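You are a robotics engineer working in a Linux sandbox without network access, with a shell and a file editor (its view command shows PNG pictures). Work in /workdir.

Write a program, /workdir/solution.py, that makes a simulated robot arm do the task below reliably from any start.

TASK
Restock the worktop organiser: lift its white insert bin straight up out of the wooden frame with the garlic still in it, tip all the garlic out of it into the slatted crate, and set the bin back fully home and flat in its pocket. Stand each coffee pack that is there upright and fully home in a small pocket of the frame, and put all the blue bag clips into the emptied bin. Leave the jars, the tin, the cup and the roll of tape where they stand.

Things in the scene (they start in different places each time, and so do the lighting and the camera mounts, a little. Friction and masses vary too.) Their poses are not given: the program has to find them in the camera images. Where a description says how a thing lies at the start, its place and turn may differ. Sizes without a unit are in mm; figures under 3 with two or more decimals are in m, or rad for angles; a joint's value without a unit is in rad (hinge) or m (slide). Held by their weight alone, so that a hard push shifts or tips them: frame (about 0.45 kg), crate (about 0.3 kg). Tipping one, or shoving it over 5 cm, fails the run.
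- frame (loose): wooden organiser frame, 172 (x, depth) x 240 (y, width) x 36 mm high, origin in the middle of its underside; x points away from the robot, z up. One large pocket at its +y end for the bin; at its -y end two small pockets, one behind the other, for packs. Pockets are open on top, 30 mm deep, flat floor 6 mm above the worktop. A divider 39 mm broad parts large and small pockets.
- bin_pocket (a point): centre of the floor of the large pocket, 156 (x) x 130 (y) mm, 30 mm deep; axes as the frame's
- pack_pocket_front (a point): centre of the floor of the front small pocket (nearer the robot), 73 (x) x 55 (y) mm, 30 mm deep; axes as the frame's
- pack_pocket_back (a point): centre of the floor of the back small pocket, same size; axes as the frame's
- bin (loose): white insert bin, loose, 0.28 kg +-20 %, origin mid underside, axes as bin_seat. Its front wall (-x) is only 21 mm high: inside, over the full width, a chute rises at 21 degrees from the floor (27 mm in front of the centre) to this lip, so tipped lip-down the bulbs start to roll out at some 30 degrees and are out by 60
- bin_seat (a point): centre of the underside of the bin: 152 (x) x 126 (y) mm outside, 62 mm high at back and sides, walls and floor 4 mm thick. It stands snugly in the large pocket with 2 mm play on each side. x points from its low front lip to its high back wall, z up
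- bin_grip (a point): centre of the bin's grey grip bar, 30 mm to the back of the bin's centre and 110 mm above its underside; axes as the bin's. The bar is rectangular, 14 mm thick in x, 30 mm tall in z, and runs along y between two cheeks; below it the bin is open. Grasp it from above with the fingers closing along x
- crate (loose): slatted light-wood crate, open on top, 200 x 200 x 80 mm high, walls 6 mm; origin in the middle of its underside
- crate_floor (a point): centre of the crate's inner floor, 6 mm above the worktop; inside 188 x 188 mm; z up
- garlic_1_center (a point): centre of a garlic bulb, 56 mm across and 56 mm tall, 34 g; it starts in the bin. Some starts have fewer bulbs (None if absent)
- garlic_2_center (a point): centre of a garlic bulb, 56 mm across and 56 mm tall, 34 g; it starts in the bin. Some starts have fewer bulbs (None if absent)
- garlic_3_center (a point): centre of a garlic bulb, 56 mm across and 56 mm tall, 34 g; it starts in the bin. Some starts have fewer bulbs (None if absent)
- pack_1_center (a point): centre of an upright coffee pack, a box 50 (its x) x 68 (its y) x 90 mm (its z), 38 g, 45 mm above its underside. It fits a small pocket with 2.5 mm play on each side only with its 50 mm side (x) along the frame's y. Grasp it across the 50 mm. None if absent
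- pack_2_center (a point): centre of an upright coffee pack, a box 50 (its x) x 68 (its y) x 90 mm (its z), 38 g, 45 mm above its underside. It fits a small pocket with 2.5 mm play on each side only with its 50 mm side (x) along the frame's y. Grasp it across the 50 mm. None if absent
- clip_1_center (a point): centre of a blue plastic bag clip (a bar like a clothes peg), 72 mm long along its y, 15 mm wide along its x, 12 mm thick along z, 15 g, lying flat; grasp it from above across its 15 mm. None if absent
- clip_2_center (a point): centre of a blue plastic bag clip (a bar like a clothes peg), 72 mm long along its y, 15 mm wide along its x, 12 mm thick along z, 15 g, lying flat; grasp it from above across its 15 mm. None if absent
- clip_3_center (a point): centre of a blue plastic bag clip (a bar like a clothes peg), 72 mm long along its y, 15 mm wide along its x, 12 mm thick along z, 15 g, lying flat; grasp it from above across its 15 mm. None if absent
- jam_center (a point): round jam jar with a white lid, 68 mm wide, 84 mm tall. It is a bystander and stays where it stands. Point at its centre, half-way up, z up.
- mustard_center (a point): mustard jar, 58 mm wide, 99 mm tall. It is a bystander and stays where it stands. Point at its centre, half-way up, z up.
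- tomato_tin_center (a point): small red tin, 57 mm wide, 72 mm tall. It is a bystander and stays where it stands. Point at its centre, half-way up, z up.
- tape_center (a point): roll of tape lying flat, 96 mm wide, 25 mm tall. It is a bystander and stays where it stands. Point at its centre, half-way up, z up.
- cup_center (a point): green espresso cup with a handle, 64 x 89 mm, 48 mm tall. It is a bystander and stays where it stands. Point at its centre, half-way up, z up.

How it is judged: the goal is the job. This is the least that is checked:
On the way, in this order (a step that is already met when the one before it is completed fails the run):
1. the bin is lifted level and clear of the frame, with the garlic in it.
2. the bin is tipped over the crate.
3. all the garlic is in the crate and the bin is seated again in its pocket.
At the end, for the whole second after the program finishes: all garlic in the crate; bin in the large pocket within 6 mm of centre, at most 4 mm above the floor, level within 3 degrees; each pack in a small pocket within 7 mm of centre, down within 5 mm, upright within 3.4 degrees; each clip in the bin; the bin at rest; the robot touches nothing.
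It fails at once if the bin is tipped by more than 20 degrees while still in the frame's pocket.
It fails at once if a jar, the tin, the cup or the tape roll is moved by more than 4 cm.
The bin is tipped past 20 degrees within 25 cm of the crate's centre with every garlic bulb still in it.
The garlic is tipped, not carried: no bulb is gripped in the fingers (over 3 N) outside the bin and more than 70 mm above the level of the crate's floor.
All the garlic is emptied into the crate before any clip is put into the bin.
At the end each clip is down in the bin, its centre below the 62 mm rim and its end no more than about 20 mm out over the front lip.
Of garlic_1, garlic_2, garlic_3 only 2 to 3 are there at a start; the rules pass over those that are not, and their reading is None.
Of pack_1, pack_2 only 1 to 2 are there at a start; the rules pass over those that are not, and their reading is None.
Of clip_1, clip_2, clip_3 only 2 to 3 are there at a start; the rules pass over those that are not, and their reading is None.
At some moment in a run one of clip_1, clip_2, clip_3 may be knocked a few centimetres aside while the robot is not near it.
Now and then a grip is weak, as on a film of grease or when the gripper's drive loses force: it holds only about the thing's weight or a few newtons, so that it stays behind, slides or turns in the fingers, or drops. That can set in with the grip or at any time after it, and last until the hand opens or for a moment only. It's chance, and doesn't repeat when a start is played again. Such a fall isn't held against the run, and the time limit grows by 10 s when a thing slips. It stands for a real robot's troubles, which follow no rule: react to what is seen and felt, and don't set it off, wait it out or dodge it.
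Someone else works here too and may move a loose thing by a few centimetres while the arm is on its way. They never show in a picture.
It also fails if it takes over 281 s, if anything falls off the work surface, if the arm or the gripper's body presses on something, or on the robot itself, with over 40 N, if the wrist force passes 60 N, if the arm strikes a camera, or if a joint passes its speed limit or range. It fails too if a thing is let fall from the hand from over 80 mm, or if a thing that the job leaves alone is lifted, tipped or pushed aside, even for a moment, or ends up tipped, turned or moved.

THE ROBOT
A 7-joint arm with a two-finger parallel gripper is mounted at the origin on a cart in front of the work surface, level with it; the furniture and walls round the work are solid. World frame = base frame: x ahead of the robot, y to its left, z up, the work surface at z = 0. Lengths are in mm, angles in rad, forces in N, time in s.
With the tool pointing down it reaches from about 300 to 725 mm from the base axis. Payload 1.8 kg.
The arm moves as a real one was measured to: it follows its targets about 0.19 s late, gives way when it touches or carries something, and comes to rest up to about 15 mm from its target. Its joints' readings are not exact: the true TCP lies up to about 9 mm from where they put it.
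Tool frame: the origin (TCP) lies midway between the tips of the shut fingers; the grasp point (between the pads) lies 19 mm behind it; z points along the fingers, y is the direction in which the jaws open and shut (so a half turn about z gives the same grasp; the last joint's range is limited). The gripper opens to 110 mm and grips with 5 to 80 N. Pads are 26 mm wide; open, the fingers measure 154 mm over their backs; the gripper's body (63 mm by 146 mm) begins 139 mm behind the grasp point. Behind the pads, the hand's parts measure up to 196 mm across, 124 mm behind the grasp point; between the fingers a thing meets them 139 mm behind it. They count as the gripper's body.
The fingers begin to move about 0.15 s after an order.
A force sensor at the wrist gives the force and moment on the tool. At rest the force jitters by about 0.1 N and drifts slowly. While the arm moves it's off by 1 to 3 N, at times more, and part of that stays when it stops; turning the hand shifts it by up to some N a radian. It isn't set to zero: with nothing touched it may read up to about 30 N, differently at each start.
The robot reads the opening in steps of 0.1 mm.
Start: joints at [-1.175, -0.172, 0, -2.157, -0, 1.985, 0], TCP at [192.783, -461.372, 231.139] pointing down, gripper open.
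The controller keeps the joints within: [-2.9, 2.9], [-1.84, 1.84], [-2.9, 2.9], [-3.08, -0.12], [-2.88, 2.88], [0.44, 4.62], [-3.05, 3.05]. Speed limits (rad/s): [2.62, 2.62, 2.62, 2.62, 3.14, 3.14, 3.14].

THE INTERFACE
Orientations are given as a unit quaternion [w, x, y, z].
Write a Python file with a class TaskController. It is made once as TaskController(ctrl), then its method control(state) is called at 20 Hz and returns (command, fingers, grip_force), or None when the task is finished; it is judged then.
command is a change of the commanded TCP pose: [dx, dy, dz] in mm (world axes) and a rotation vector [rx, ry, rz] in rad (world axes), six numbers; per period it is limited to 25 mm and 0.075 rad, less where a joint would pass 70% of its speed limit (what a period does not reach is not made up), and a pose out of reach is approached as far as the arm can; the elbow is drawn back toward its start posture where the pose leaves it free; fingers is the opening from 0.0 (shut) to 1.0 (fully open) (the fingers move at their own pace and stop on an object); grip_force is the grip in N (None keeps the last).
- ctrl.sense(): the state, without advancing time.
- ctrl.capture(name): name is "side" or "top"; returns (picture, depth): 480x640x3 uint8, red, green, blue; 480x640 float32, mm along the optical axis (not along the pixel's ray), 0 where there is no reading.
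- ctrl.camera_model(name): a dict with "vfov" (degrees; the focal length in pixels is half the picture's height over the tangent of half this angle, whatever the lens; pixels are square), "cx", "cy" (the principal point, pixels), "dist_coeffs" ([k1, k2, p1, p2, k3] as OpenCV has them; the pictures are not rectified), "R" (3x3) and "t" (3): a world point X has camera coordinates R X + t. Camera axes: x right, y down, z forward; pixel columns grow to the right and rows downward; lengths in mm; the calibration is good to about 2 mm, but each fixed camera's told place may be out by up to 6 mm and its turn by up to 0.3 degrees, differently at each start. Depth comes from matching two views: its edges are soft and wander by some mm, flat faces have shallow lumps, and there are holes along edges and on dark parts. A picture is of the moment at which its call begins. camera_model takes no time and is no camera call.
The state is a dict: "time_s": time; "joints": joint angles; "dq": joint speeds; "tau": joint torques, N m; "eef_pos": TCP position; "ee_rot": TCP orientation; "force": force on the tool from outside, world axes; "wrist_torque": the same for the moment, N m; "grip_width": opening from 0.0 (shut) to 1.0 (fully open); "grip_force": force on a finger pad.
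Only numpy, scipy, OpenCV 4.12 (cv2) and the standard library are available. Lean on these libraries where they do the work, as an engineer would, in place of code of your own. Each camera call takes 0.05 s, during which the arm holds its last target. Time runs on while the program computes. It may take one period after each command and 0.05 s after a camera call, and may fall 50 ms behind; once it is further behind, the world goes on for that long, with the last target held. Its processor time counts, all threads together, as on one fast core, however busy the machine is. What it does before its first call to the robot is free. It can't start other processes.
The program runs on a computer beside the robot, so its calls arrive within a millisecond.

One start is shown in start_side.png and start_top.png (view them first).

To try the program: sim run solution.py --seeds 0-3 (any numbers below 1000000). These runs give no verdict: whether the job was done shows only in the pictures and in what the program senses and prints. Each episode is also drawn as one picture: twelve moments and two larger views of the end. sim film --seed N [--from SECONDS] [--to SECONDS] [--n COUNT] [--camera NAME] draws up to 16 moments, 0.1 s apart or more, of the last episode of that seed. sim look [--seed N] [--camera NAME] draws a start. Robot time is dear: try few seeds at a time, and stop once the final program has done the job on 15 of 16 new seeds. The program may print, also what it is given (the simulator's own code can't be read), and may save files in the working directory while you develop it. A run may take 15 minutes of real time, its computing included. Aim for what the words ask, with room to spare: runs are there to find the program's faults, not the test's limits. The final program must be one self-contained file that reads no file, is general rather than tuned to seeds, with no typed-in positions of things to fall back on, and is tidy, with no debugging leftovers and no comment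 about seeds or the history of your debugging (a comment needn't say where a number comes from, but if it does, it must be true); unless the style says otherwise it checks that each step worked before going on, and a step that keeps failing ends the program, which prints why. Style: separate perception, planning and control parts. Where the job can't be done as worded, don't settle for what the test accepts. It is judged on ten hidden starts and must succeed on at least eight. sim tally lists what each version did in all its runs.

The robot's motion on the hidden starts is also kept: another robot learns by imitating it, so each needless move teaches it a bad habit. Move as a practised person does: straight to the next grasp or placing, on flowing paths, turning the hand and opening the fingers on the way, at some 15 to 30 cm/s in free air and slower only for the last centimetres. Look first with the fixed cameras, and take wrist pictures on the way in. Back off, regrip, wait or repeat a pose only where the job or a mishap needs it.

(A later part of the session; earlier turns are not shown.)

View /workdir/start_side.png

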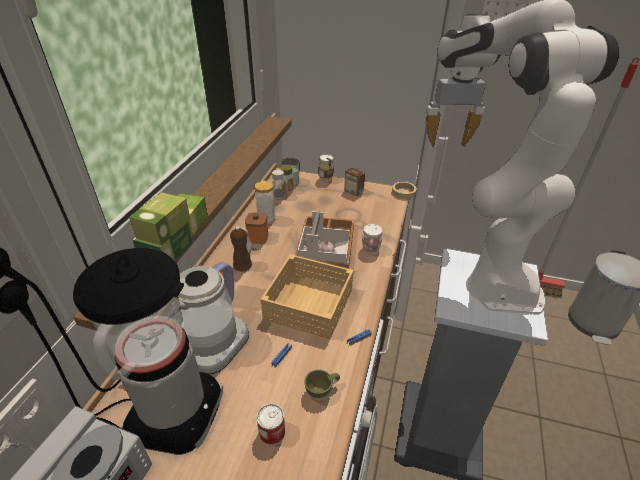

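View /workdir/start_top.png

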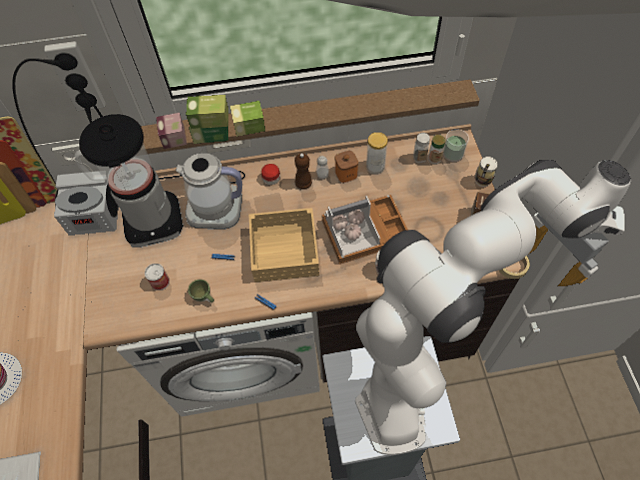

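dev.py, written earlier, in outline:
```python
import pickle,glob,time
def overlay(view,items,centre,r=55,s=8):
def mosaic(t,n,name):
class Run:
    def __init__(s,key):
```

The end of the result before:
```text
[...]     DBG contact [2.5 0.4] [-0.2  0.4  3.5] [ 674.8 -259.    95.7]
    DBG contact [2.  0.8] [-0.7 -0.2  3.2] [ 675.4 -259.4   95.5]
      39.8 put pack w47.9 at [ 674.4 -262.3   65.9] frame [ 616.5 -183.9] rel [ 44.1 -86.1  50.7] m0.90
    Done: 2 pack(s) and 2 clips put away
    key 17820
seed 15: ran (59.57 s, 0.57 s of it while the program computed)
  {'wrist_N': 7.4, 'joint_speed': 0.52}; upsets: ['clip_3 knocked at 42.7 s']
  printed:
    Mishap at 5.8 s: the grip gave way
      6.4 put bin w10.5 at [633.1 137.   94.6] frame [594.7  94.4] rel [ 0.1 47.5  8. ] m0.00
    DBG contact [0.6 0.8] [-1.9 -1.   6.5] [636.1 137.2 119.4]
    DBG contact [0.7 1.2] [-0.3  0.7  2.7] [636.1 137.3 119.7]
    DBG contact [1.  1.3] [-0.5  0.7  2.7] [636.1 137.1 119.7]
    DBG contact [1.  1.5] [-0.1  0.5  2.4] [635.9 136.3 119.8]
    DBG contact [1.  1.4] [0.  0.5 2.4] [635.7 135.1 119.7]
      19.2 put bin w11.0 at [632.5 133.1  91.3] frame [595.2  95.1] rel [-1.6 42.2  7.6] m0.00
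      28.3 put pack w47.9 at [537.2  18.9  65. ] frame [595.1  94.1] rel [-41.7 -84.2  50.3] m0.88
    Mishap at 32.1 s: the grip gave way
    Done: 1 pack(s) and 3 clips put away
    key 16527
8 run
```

```bash
cd /workdir; cat > bias.py <<'E'
from dev import *
import sys
np.set_printoptions(formatter={'float':'{:5.1f}'.format});S=np.array([1,1,1,57.3,57.3,57.3])
for key in sys.argv[2:]:
    r=Run(key);print(key,r.looks[-1][1]*np.r_[[1,1,1,1e3,1e3,1e3,1e3]*2,[1e3]*7])
    for k,tm in enumerate(r.times):
        if tm>float(sys.argv[1]): break
        sc=r.scene(k);F=sc.frame;v=sc.views[0];H=r.cal.hand_pose(v.joints)
        o=['%5.1f'%tm,F.pose[:2,3]]
        for si in sc.sights(F):
            f=refine_pose([si],FRAME,F.pose,ON_WORKTOP/2);o+=[(twist_between(F.pose,f.pose)*S)[[0,1,5]],'%3d'%f.matched]
        f=refine_pose([(v,sc.sights()[0][1][1:])],v.hand_shape,H,[3,3,1e-3,1e-5,1e-5,1e-5]);o+=['H',twist_between(H,f.pose)[:2]]
        for x in [t for t in sc.things() if t.in_hand is not None] or [sc.bin]:
          o+=['bin' if x is sc.bin else 'pck','*' if x.in_hand is not None else ' ']
          for si in sc.sights(x):
            P=sc.pose_in(si[0],x);f=refine_pose([si],x.shape,P,ON_WORKTOP/2);o+=[(twist_between(P,f.pose)*S)[[0,1,5]],'%3d'%f.matched]
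        print(*o)
E
python3 bias.py 27 16979 17820 14675 16527;  python3 ih.py 16 16239 14675 16979 16527 | grep pass
```

```bash
cd /workdir; cat > ends.py <<'E'
import cv2,re,numpy as np,sys
t=[]
for s,f in re.findall(r'seed (\d+) drawn, picture: (\S+)',open('last.txt').read()):
    im=cv2.imread(f);e=im[-450:];a=np.hstack([e[150:340,110:510],cv2.resize(e[150:400,780:1020],None,fx=.76,fy=.76,interpolation=cv2.INTER_AREA)])
    a=cv2.resize(a,None,fx=1.7,fy=1.7,interpolation=cv2.INTER_CUBIC);cv2.putText(a,s,(5,25),0,.9,(0,255,255),2);t.append(a)
if len(t)%2:t.append(t[0]*0)
for n,o in(('a',0),('b',8)):
    if t[o:]:cv2.imwrite(n+'.png',np.vstack([np.hstack(t[i:i+2]) for i in range(o,min(len(t),o+8),2)]))
E
python3 ends.py
```

View /workdir/a.png

```text
16979 [  1.2   3.0  -0.4  -0.2  -4.3  -0.5   2.4  -2.4  -1.6  -0.4   0.5   1.6   0.8   2.1   0.3  -0.1  -2.3  -3.6  20.9  -3.1  -8.5]
  0.1 [481.4 -148.6] [ -0.1   0.2   0.1] 187 [  0.3  -0.0  -0.1] 162 H [ -0.0  -0.5] bin   [  0.2   0.7   0.2] 129 [  0.1  -0.5  -0.1] 106
  2.1 [481.5 -148.6] [  0.2   0.1   0.2] 171 [  0.8  -0.3   0.6]  35 H [ -0.0  -1.3] bin   [  0.4   0.6   0.2] 132 [  0.3  -0.5  -0.6]  68
  2.9 [481.6 -148.4] [  0.1   0.3   0.0] 176 [  0.8  -0.3   0.8]  24 H [ -0.3  -0.7] bin   [  0.4   0.9   0.1] 120 [ -0.4  -0.3  -0.6]  37
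  6.0 [481.8 -148.1] [  0.1   0.3  -0.1] 147 [ -0.1  -0.3   0.3]   8 H [ -0.1  -0.8] bin * [ -0.9   0.2   0.1] 124 [ -1.8  -0.7   0.1]  85
  6.9 [481.8 -147.8] [ -0.0   0.3  -0.1] 272 [ -0.7   0.8   0.8]  57 H [  0.3  -0.1] bin * [ -0.1   1.0  -0.2] 119 [ -0.9  -0.0   0.7] 100
  9.4 [481.8 -147.6] [  0.1   0.7  -0.1] 272 [  0.3  -0.0  -0.1]  89 H [ -0.7   0.4] bin * [  0.7   0.1   0.1] 136 [  1.9  -0.8   0.3] 160
 10.8 [481.8 -147.6] [ -0.1   0.2   0.2] 223 [  0.2  -0.1  -0.1] 121 H [ -0.8  -1.3] bin * [ -0.3  -1.1   0.3] 138 [ -0.8   0.1  -0.2] 105
 11.8 [481.8 -147.5] [ -0.0   0.6   0.0] 116 [  0.2   1.9  -0.2]  17 H [ -0.3  -0.6] bin * [ -2.0   0.3   0.6] 156 [ -1.2   0.4   0.4]  47
 17.1 [481.8 -147.3] [  0.0  -0.0  -0.1] 178 [  1.0  -0.1   0.3]  28 H [ -0.5  -0.5] bin   [  1.7  -2.8   0.1] 128 [  1.3  -2.9  -0.6]  77
 17.9 [482.0 -147.3] [  0.3   0.2  -0.1] 165 [ -0.2   0.0  -0.1] 124 H [ -0.1  -0.1] bin   [  1.5  -1.7   0.2] 130 [  1.2  -3.1   0.6] 108
 20.1 [482.0 -147.4] [  0.2   0.3   0.0] 166 [ -0.3  -0.1  -0.2] 123 H [ -0.2   0.5] pck * [  0.3   0.9   0.1]  63 [  0.0   0.0   0.0]   0
 21.1 [482.1 -147.3] [  0.0   0.3   0.2] 142 [  0.4  -0.1   0.2]  64 H [ -0.2  -0.4] pck * [  0.3   1.3   0.2]  65 [  0.0   0.0   0.0]   0
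 25.0 [482.2 -147.3] [  0.2   0.2   0.2] 132 [ -0.5   0.1  -0.2]  95 H [ -0.5  -0.9] bin   [  1.4  -1.8   0.2] 139 [  1.2  -3.3   1.0]  94
 25.8 [482.3 -147.4] [  0.4   0.2  -0.0] 139 [ -0.5   0.1  -0.1] 125 H [ -0.7  -0.4] bin   [  1.3  -2.0   0.2] 129 [  1.1  -3.5  -0.3]  93
17820 [ -2.6   3.0   1.9  -0.3   0.4  -1.6   0.6  -1.6  -4.1   1.0  -0.6  -1.5  -1.6   1.0   2.5   1.1  -0.3  -3.4  19.7  -4.5  -6.6]
  0.1 [615.9 -181.5] [ -0.1  -0.4   0.0] 147 [ -0.2  -0.2   0.1] 217 H [  0.0  -0.2] bin   [ -0.1   0.4   0.1] 131 [ -0.6  -0.5   0.2] 134
  2.5 [615.6 -181.6] [ -0.3  -0.3   0.0] 147 [ -1.0  -0.3   0.1]  57 H [  0.1  -0.8] bin   [ -0.6   0.3   0.6] 124 [ -0.3  -0.5   0.6]  95
  3.3 [615.7 -181.8] [  0.3  -1.2   0.0] 134 [ -1.6  -0.5   0.6]  35 H [ -0.5  -0.7] bin   [ -0.7   1.0   0.7] 115 [ -0.7  -0.5   0.4]  47
  6.5 [615.6 -182.7] [  0.0  -0.7   0.0]  79 [ -0.1  -0.6   0.2]  36 H [  0.2  -0.6] bin * [ -0.2  -0.3  -0.1] 128 [  0.7  -0.1  -0.2]  68
  7.4 [615.8 -183.2] [ -0.1   0.4  -0.1] 144 [  0.1  -0.3   0.1] 171 H [  0.8  -1.7] bin * [  1.4  -0.0  -0.1] 149 [  1.4   1.5   0.0] 100
  9.9 [615.9 -183.2] [  0.1  -0.4   0.1] 127 [  0.1  -0.6   0.9]  11 H [ -0.6   0.1] bin * [  2.7   0.4   0.2] 122 [  2.1   0.6   0.3] 160
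 11.4 [615.9 -183.2] [  0.0  -0.0  -0.1]  91 [  0.3   0.5   0.5]  40 H [  0.2  -0.3] bin * [  1.1  -2.3   0.2] 141 [  0.5   0.2  -0.3] 134
 12.4 [615.8 -183.3] [  0.2  -2.6   0.0]  79 [ -0.1  -0.4  -0.1]  11 H [ -0.2  -0.5] bin * [ -0.9   0.0   0.5] 111 [ -2.1  -0.5   0.1]  51
 16.6 [616.0 -183.4] [ -0.3   0.0  -0.1]  94 [  0.3  -0.0  -0.1] 116 H [  0.5  -1.2] bin   [ -0.9  -0.3   0.7]  18 [ -0.9  -1.8   0.1]  64
 17.4 [616.1 -183.6] [  0.8   0.7   0.5]  45 [  0.1  -0.2   0.0] 158 H [ -0.0  -0.6] bin   [ -1.1  -0.4   0.3]  10 [ -0.8  -1.4  -0.2] 115
 21.7 [616.1 -183.7] [ -0.0   0.3  -0.0] 127 [  0.1  -0.4  -0.2]  40 H [ -0.6  -0.4] pck * [ -0.5   2.2  -1.1]  79 [  0.9   1.2  -0.2]  14
 22.7 [616.1 -183.7] [ -0.2   0.5  -0.0] 134 [ -0.5  -0.9   0.8]  26 H [ -0.6  -0.5] pck * [  0.2   0.9  -1.9]  57 [  0.0   0.0   0.0]   0
14675 [  0.2  -0.2   0.5   0.3  -2.1  -3.1   4.3  -0.8  -1.8   1.7  -1.3  -0.5   3.8   4.2   1.2  -0.7  -1.6  -2.9  20.6  -4.5  -8.5]
  0.1 [491.4 -90.6] [ -0.2  -2.5   0.2] 135 [ -0.3  -1.3   0.0] 131 H [ -0.1  -0.6] bin   [ -0.2  -1.4   0.4] 153 [  0.3  -1.9   0.7] 128
  2.3 [491.3 -91.4] [ -0.0  -2.1   0.1] 129 [ -0.5  -0.0  -0.7]  60 H [ -0.1  -0.3] bin   [ -0.1  -1.3   0.3] 151 [  0.3  -2.7   0.7]  68
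  3.1 [491.2 -91.7] [ -0.1  -0.8   0.1] 138 [ -3.2   0.2   0.4]  28 H [ -0.1  -0.9] bin   [ -0.2  -0.7   0.3] 144 [ -0.4  -1.0  -0.4]  56
  6.4 [491.3 -91.2] [ -0.2  -1.2   0.2] 111 [  0.7   0.2  -0.8]  17 H [  0.2  -0.3] bin * [ -0.6  -0.9  -0.2] 125 [ -0.1  -1.5   0.9] 111
  7.3 [491.2 -92.1] [ -0.2  -0.8   0.2] 233 [  0.8  -0.3   0.6]  22 H [  0.4   0.3] bin * [  0.5  -0.4  -0.4] 137 [  1.4  -0.3   0.6] 119
  9.7 [491.3 -92.0] [ -0.1  -0.5   0.2] 178 [ -1.6   1.6  -1.1]  88 H [ -0.8   0.6] bin * [  0.5   0.5   0.0] 127 [  4.1  -1.8   0.3] 158
 11.2 [491.3 -91.9] [ -0.1  -0.7   0.1] 177 [  0.2   0.4   0.1]  99 H [ -0.9  -1.9] bin * [ -0.2  -2.3   0.3] 141 [ -0.3  -0.6   0.3]  89
 12.2 [491.3 -91.8] [ -0.1   1.6   0.4]  99 [ -0.4   1.2  -0.7]  38 H [ -0.1  -0.5] bin * [ -1.6  -0.9   0.4] 151 [  1.2  -0.5   0.5]  38
 17.1 [491.4 -92.2] [  0.3   0.4  -0.1] 143 [ -0.2  -0.1   0.1]  54 H [ -0.2  -0.4] bin   [  1.2  -0.8   0.6] 152 [  1.1  -1.4   0.9] 122
 17.9 [491.4 -92.2] [  0.3   0.1  -0.1] 151 [ -0.9  -0.4   0.5]  99 H [ -0.4   1.7] bin   [  1.3  -0.8   0.3] 151 [  1.2  -1.6   1.0] 108
 20.2 [491.4 -92.2] [  0.3   0.2  -0.1] 151 [ -0.8  -0.0   0.2]  89 H [ -0.2   0.5] pck * [  0.5   0.1  -0.5]  70 [  0.0   0.0   0.0]   0
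 21.2 [491.5 -92.2] [  0.3   0.0   0.0] 136 [  0.1   0.2  -0.1]  62 H [ -0.1  -1.1] pck * [  0.4   0.1   0.9]  76 [  0.0   0.0   0.0]   0
 25.8 [491.7 -92.1] [  0.2   0.6   0.2]  54 [  0.1  -0.1  -0.1]  59 H [ -0.3  -1.0] bin   [  1.1  -1.4   0.4] 120 [  1.2  -0.5  -0.4]  38
 26.6 [491.6 -91.9] [ -0.6   0.3   0.6]  15 [  0.9   0.2  -0.3]  65 H [ -0.1  -0.6] bin   [  1.2  -1.2   0.4] 107 [  1.2  -1.1  -0.0] 128
16527 [  0.1  -1.2   3.0   0.2  -2.9   1.3   2.6  -3.4  -2.2   0.6  -0.3  -2.8  -0.8   5.4   0.4  -1.7  -1.3  -5.1  20.8  -5.7  -8.7]
  0.1 [595.1  93.6] [ -0.0  -0.1   0.2] 212 [ -0.0  -0.2  -0.2] 247 H [ -0.2  -0.5] bin   [ -0.3  -0.0   0.8] 151 [  0.0  -0.5   0.1] 148
  3.2 [594.8  94.1] [ -0.3   0.5   0.3] 212 [ -0.3   0.7   0.0] 173 H [ -0.4  -0.6] bin   [ -0.6   0.3   0.7] 154 [ -0.2   0.1  -0.3] 144
  4.0 [594.7  94.4] [ -0.2   0.6   0.3] 214 [ -0.1   0.4  -0.3] 159 H [ -0.5  -1.3] bin   [ -0.4   0.8   0.6] 144 [ -0.1   0.0   0.2] 138
  8.5 [594.7  95.1] [  0.0  -0.2   0.1] 245 [ -0.1   0.9  -0.2] 158 H [  0.2   3.7] bin * [ -1.2   0.8   1.2] 169 [ -0.8   1.3  -0.3] 100
  9.4 [594.8  94.9] [  0.1  -0.1   0.0] 293 [  0.0   0.0  -0.2] 303 H [ -1.1   3.2] bin * [ -1.7   0.9   0.4] 181 [ -0.9   2.1   0.3]  39
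 11.9 [595.0  95.0] [  0.3   0.1   0.1] 302 [  0.4   0.4  -0.0]  69 H [ -0.3   0.7] bin * [  2.3   1.1   0.0]  35 [ -0.2  -0.1  -0.0]  75
 13.4 [595.2  95.0] [  0.2   0.0   0.1] 289 [  0.2   0.3   0.2] 159 H [ -0.3  -0.4] bin * [  2.4   3.9   0.4] 137 [  1.9  -2.1  -0.0]   6
 14.3 [595.2  95.1] [  0.3   0.1   0.1] 174 [ -0.6  -0.0  -0.5]  63 H [ -0.2  -2.1] bin * [ -0.3   0.7   1.0] 170 [ -0.5   0.8   0.4] 140
 21.8 [595.1  94.1] [  0.2   0.0   0.1] 227 [ -0.2  -0.2  -0.0] 194 H [  1.0   1.7] bin   [ -0.9  -1.2   0.8] 154 [ -0.4  -1.6  -0.2] 167
 22.6 [595.1  94.0] [  0.2  -0.0   0.1] 221 [ -0.2  -0.1  -0.1] 192 H [ -0.8   0.2] bin   [ -0.9  -1.2   0.8] 155 [ -0.4  -1.7  -0.2] 169
 25.7 [595.1  94.0] [  0.2   0.0   0.1] 224 [ -0.2  -0.2  -0.1] 186 H [ -0.1  -2.0] pck * [  0.3   0.2   0.0]  62 [  0.4  -0.2  -0.1]   6
 26.7 [595.1  94.1] [  0.2  -0.1   0.1] 211 [ -0.1   1.2  -0.3]  96 H [  0.1  -1.7] pck * [  0.1   0.7  -0.0]  74 [ -0.1  -0.6  -0.4]  35
   rim pass 5.9 [  0.6  -0.6  32.3  -0.0  -0.0   0.0] servo [  1.1   1.0  -5.2   0.4  -0.0   0.1]
   rim pass 13.6 [ -2.0  -0.9  28.8  -0.2   0.3  -0.1] servo [  0.0   0.0   6.0  -0.0  -0.0   0.0]
   rim pass 5.6 [  0.4  -0.9  31.2  -0.0   0.2   0.1] servo [  0.9  -0.2  -6.4   0.0   0.2   0.0]
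   rim pass 13.1 [ -0.4   0.9  28.8  -0.1   0.2  -0.4] servo [ -0.1   0.9   1.0   0.0   0.2  -0.1]
   rim pass 5.4 [  0.2  -1.3  31.4  -0.1   0.2   0.1] servo [  1.0  -0.6  -5.9   0.0   0.1   0.0]
   rim pass 12.8 [ -0.6   1.8  29.2  -0.1   0.3  -0.4] servo [  0.0   0.8   1.3   0.0   0.2  -0.1]
   rim pass 7.8 [  0.3  -0.6  35.3  -0.0   0.1  -0.5] servo [  0.7   1.3  -5.5   0.1   0.1  -0.2]
   rim pass 15.3 [  1.5  -0.3  29.5  -0.3   0.3   0.2] servo [  1.0   0.1   2.4  -0.0   0.0   0.1]
```

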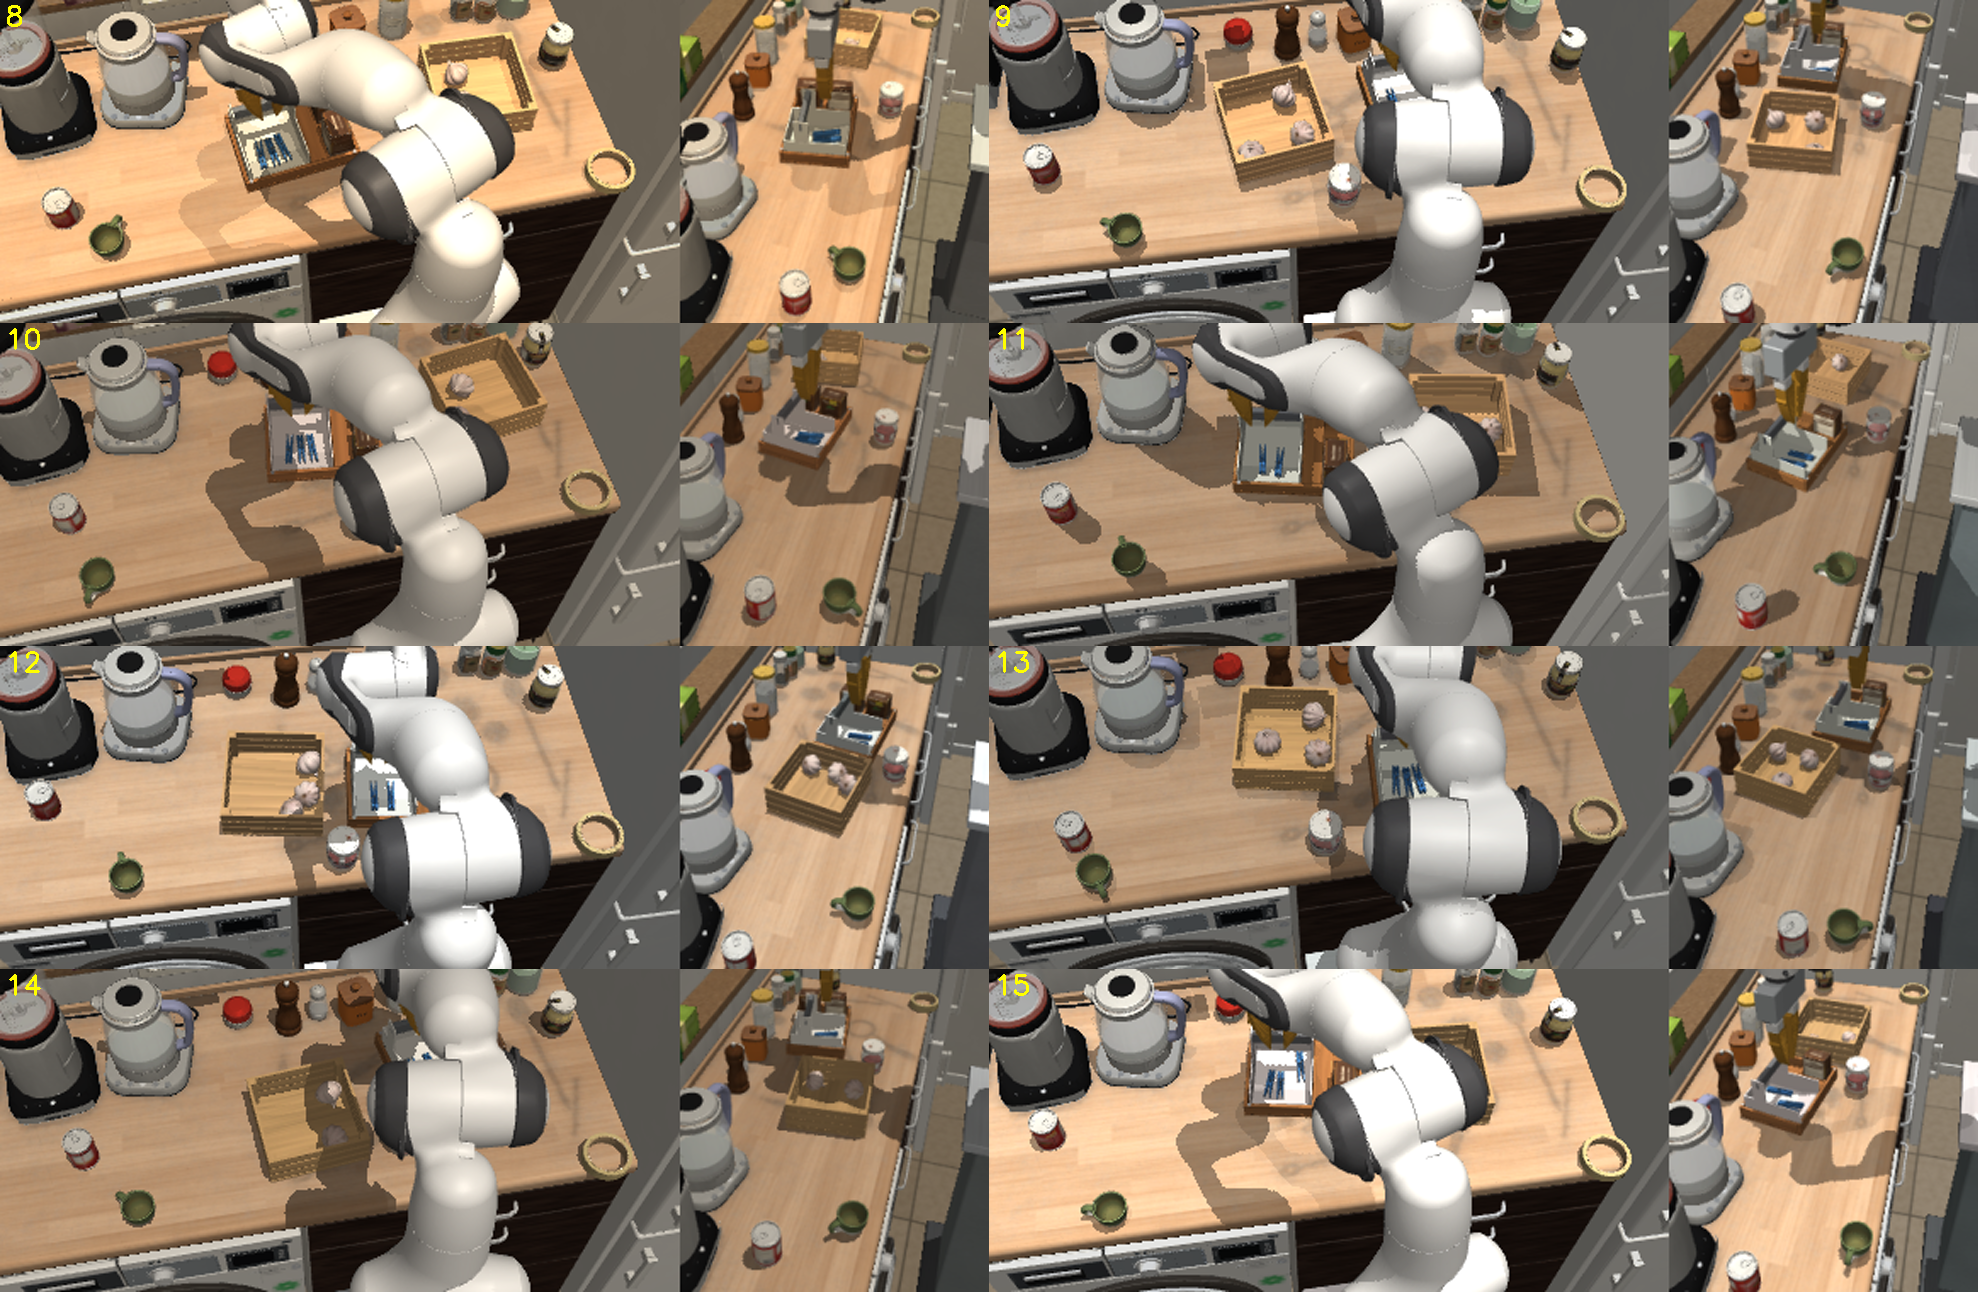

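```bash
cd /workdir; cat > ba.py <<'E'
from dev import *
import re
keys=[re.findall(r'r(\d+)',f)[0] for f in sorted(glob.glob('data/r*.pkl'))]
WID=(.0003,.001,.002,.004)
data=[]
for key in keys:
    r=Run(key)
    if len(r.times)<12: continue
    Q=np.array([l[0]['joints'] for l in r.log]);T=np.array([l[0]['time_s'] for l in r.log]);St=np.zeros((len(Q),len(WID),7))
    for i in range(1,len(Q)): St[i]=np.clip(St[i-1]+(Q[i]-Q[i-1])/np.array(WID)[:,None],-1,1)
    rows=[]
    for k in range(1,len(r.times)):
        sc=r.scene(k);e=r.cal.errors.copy()
        def camblock(R):
            J=np.zeros((len(R.points),21));f=7*R.camera.index;J[:,f:f+6]=-twist_jacobian(R.points,R.gradients,R.camera.eye)
            if R.from_depth:J[:,f+6]=-(R.gradients*(R.points-R.camera.eye)).sum(1)
            return J
        for v,(nm,st,_) in zip(sc.views,r.shots[r.looks[k][0]:]):
            got=[];r.cal.absorb=lambda rs,pose,fr,j=None:got.append((rs,pose))
            sc._calibrate_on_hand(v);rs,P=got[0];Jq=kinematics(v.joints)[1];i=np.argmin(abs(T-st['time_s']))
            for R in rs:
                if len(R.points)<10: continue
                J=camblock(R);Jt=twist_jacobian(R.points,R.gradients,P[:3,3]);J[:,14:]=Jj=Jt@Jq
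                rows.append((J,R.residuals+J@e,R.weights,dict(Jj=Jj,s=St[i],tau=st['tau'],dq=st['dq'],tool=Jt@own_axes(P),face=np.full(len(J),.1*R.from_depth))))
        if k%4==1:
            got=[];sc._calibrate_on_worktop()
            for rs,_ in got: J=camblock(rs[0])[::5];rows.append((J,rs[0].residuals[::5]+J@e,rs[0].weights[::5]*5,None))
            Rs=[EdgeScan(v,FRAME,sc.frame.pose,s,2).rows() for v,s in sc.sights(sc.frame)]
            J=np.vstack([camblock(R) for R in Rs]);O=np.vstack([twist_jacobian(R.points,R.gradients,sc.frame.pose[:3,3]) for R in Rs])[:,[0,1,5]]
            res=np.concatenate([R.residuals for R in Rs]);w=np.concatenate([R.weights for R in Rs])*(abs(res)<1);Pm=np.eye(len(J))-O@np.linalg.solve(O.T@(O*w[:,None])+1e-9*np.eye(3),O.T*w)
            rows.append((Pm@J,Pm@(res+J@e),w*.5,None))
    data.append((key,e,rows))
pickle.dump(data,open('ba.pkl','wb'))
E
cat > ba2.py <<'E'
from dev import *
data=pickle.load(open('ba.pkl','rb'));np.set_printoptions(formatter={'float':'{:5.2f}'.format})
def solve(wi,use,verbose=False):
    sd=np.r_[[.02]*7,[.003*('b' in use)]*7,[3e-4*('e' in use)]*7,.02*('d' in use),np.array([2,2,2,.01,.01,0])*('t' in use),2]+1e-9;ng=len(sd)
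    R=[]
    for key,e,rows in data:
        G=np.vstack([np.zeros((len(J),ng)) if x is None else np.c_[x['Jj'],x['Jj']*x['s'][wi],x['Jj']*x['tau'],x['Jj']@x['dq'],x['tool'],x['face']] for J,r,w,x in rows])
        R.append([np.c_[G,np.vstack([r[0] for r in rows])],np.concatenate([r[1] for r in rows]),np.concatenate([r[2] for r in rows]),e.copy()])
    g=np.zeros(ng);pl=np.diag(1/np.square(Calibration.CAMERA_SPREAD*2+[.002]*7))
    for scale in 2,1,.7,.7:
        H=np.diag(1/sd**2);b=np.zeros(ng);keep=[];c=0
        for A,r,w,e in R:
            res=r-A@np.r_[g,e];t=w/(1+(res/scale)**2)**2;N=A.T@(A*t[:,None]);y=A.T@(t*r);D=np.linalg.inv(N[ng:,ng:]+pl);B=N[:ng,ng:]
            H+=N[:ng,:ng]-B@D@B.T;b+=y[:ng]-B@D@y[ng:];keep.append((D,B,y[ng:]));c+=(w*res**2/(1+(res/scale)**2)).sum()
        g=np.linalg.solve(H,b)
        for x,(D,B,y) in zip(R,keep): x[3]=D@(y-B.T@g)
    print(wi,use,'cost %.0f'%c,'\n  off',g[:7]*1e3,'back',g[7:14]*1e3,'\n  elas',g[14:21]*1e3,'delay %.4f'%g[21],'tool',g[22:27]*[1,1,1,1e3,1e3],'face %.2f'%g[28],'\n  sd',np.std([x[3] for x in R],0)*np.r_[[1,1,1,1e3,1e3,1e3,1e3]*2,[1e3]*7])
for a in (0,''),(0,'d'),(0,'b'),(1,'b'),(2,'b'),(3,'b'),(1,'e'),(1,'be'),(1,'bet'),(1,'bedt'): solve(*a)
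E
python3 ba.py; python3 ba2.py
```

```text
0  cost 12891 
  off [-1.22  0.05 -1.33 -3.84 21.62 -3.87 -12.49] back [-0.00  0.00 -0.00 -0.00  0.00  0.00 -0.00] 
  elas [ 0.00 -0.00 -0.00  0.00 -0.00  0.00 -0.00] delay -0.0000 tool [-0.00 -0.00 -0.00 -0.00 -0.00] face 0.43 
  sd [ 1.73  2.66  2.29  2.42  1.76  2.13  1.87  2.32  2.15  1.91  1.90  1.77  2.00  1.78  0.72  0.72  0.47  0.75  0.85  0.78  0.76]
0 d cost 12868 
  off [-1.29  0.46 -1.23 -3.47 21.68 -3.87 -12.58] back [ 0.00  0.00 -0.00 -0.00  0.00  0.00 -0.00] 
  elas [ 0.00 -0.00 -0.00  0.00 -0.00 -0.00 -0.00] delay -0.0010 tool [-0.00 -0.00 -0.00 -0.00 -0.00] face 0.47 
  sd [ 1.75  2.67  2.25  2.42  1.78  2.11  1.89  2.33  2.15  1.95  1.89  1.77  2.02  1.78  0.72  0.76  0.48  0.77  0.86  0.76  0.74]
0 b cost 12861 
  off [-1.46  0.26 -1.09 -3.55 21.63 -4.11 -12.55] back [ 0.01  0.00 -0.34 -0.12 -0.03  0.00 -0.74] 
  elas [ 0.00 -0.00 -0.00  0.00 -0.00 -0.00 -0.00] delay -0.0000 tool [-0.00 -0.00 -0.00 -0.00 -0.00] face 0.45 
  sd [ 1.76  2.67  2.25  2.42  1.80  2.11  1.89  2.28  2.14  2.02  1.90  1.76  2.03  1.78  0.72  0.74  0.47  0.76  0.86  0.78  0.78]
1 b cost 12860 
  off [-1.44  0.28 -1.12 -3.54 21.67 -4.12 -12.59] back [ 0.01  0.02 -0.36 -0.11 -0.10  0.02 -0.71] 
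  elas [ 0.00 -0.00 -0.00  0.00 -0.00 -0.00 -0.00] delay -0.0000 tool [-0.00 -0.00 -0.00 -0.00 -0.00] face 0.45 
  sd [ 1.75  2.68  2.24  2.42  1.80  2.11  1.89  2.28  2.16  2.03  1.90  1.76  2.04  1.79  0.72  0.75  0.47  0.76  0.85  0.77  0.77]
2 b cost 12861 
  off [-1.44  0.27 -1.12 -3.55 21.70 -4.11 -12.61] back [ 0.01  0.03 -0.36 -0.10 -0.14  0.02 -0.57] 
  elas [ 0.00 -0.00 -0.00  0.00 -0.00 -0.00 -0.00] delay -0.0000 tool [-0.00 -0.00 -0.00 -0.00 -0.00] face 0.45 
  sd [ 1.75  2.68  2.24  2.42  1.80  2.11  1.89  2.29  2.16  2.03  1.90  1.75  2.04  1.79  0.72  0.75  0.47  0.77  0.85  0.77  0.77]
3 b cost 12863 
  off [-1.41  0.27 -1.15 -3.55 21.72 -4.11 -12.62] back [ 0.00  0.04 -0.36 -0.11 -0.18 -0.01 -0.39] 
  elas [ 0.00 -0.00 -0.00  0.00 -0.00 -0.00 -0.00] delay -0.0000 tool [-0.00 -0.00 -0.00 -0.00 -0.00] face 0.45 
  sd [ 1.75  2.68  2.24  2.42  1.81  2.10  1.88  2.30  2.16  2.03  1.90  1.75  2.05  1.80  0.72  0.76  0.47  0.77  0.84  0.78  0.78]
1 e cost 12830 
  off [-3.59 -5.27  1.16 -6.45 21.91 -3.93 -12.49] back [-0.00  0.00 -0.00 -0.00  0.00  0.00 -0.00] 
  elas [ 0.26 -0.11 -0.35  0.05 -0.63 -0.07 -0.07] delay -0.0000 tool [-0.00 -0.00 -0.00 -0.00 -0.00] face 0.15 
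  sd [ 1.67  2.74  2.26  2.43  1.71  2.09  1.90  2.39  2.13  1.99  1.94  1.86  2.02  1.89  0.65  0.79  0.44  0.73  0.58  0.69  0.84]
1 be cost 12780 
  off [-3.76 -5.14  1.32 -7.68 22.04 -3.57 -12.55] back [ 0.08 -0.00 -0.39 -0.23  0.38  0.19 -0.62] 
  elas [ 0.27 -0.11 -0.34  0.11 -0.88 -0.39 -0.02] delay -0.0000 tool [-0.00  0.00 -0.00 -0.00 -0.00] face 0.15 
  sd [ 1.71  2.75  2.24  2.43  1.77  2.06  1.91  2.33  2.12  2.13  1.94  1.85  2.06  1.89  0.65  0.81  0.46  0.75  0.61  0.71  0.84]
1 bet cost 12566 
  off [-3.20  0.19  0.78 -6.43 22.26 -4.55 -12.91] back [-0.14  0.00 -0.18 -0.20  0.24  0.12 -0.69] 
  elas [ 0.13 -0.07 -0.11  0.08 -0.03 -0.15 -0.01] delay -0.0000 tool [-0.02  0.08 -2.80 -0.33 -0.21] face -0.20 
  sd [ 1.71  2.73  2.18  2.43  1.77  2.09  1.90  2.33  2.19  2.16  1.92  1.84  2.05  1.91  0.58  0.89  0.52  0.74  0.75  0.69  0.90]
1 bedt cost 12555 
  off [-2.99  0.35  0.57 -6.47 22.25 -4.59 -12.90] back [ 0.05  0.08 -0.04 -0.10  0.34  0.16 -0.31] 
  elas [ 0.16 -0.06 -0.11  0.09 -0.03 -0.15 -0.01] delay -0.0011 tool [-0.04  0.09 -2.81 -0.31 -0.20] face -0.19 
  sd [ 1.72  2.73  2.17  2.42  1.78  2.09  1.92  2.32  2.19  2.16  1.91  1.84  2.05  1.91  0.57  0.91  0.54  0.76  0.70  0.67  0.87]
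```

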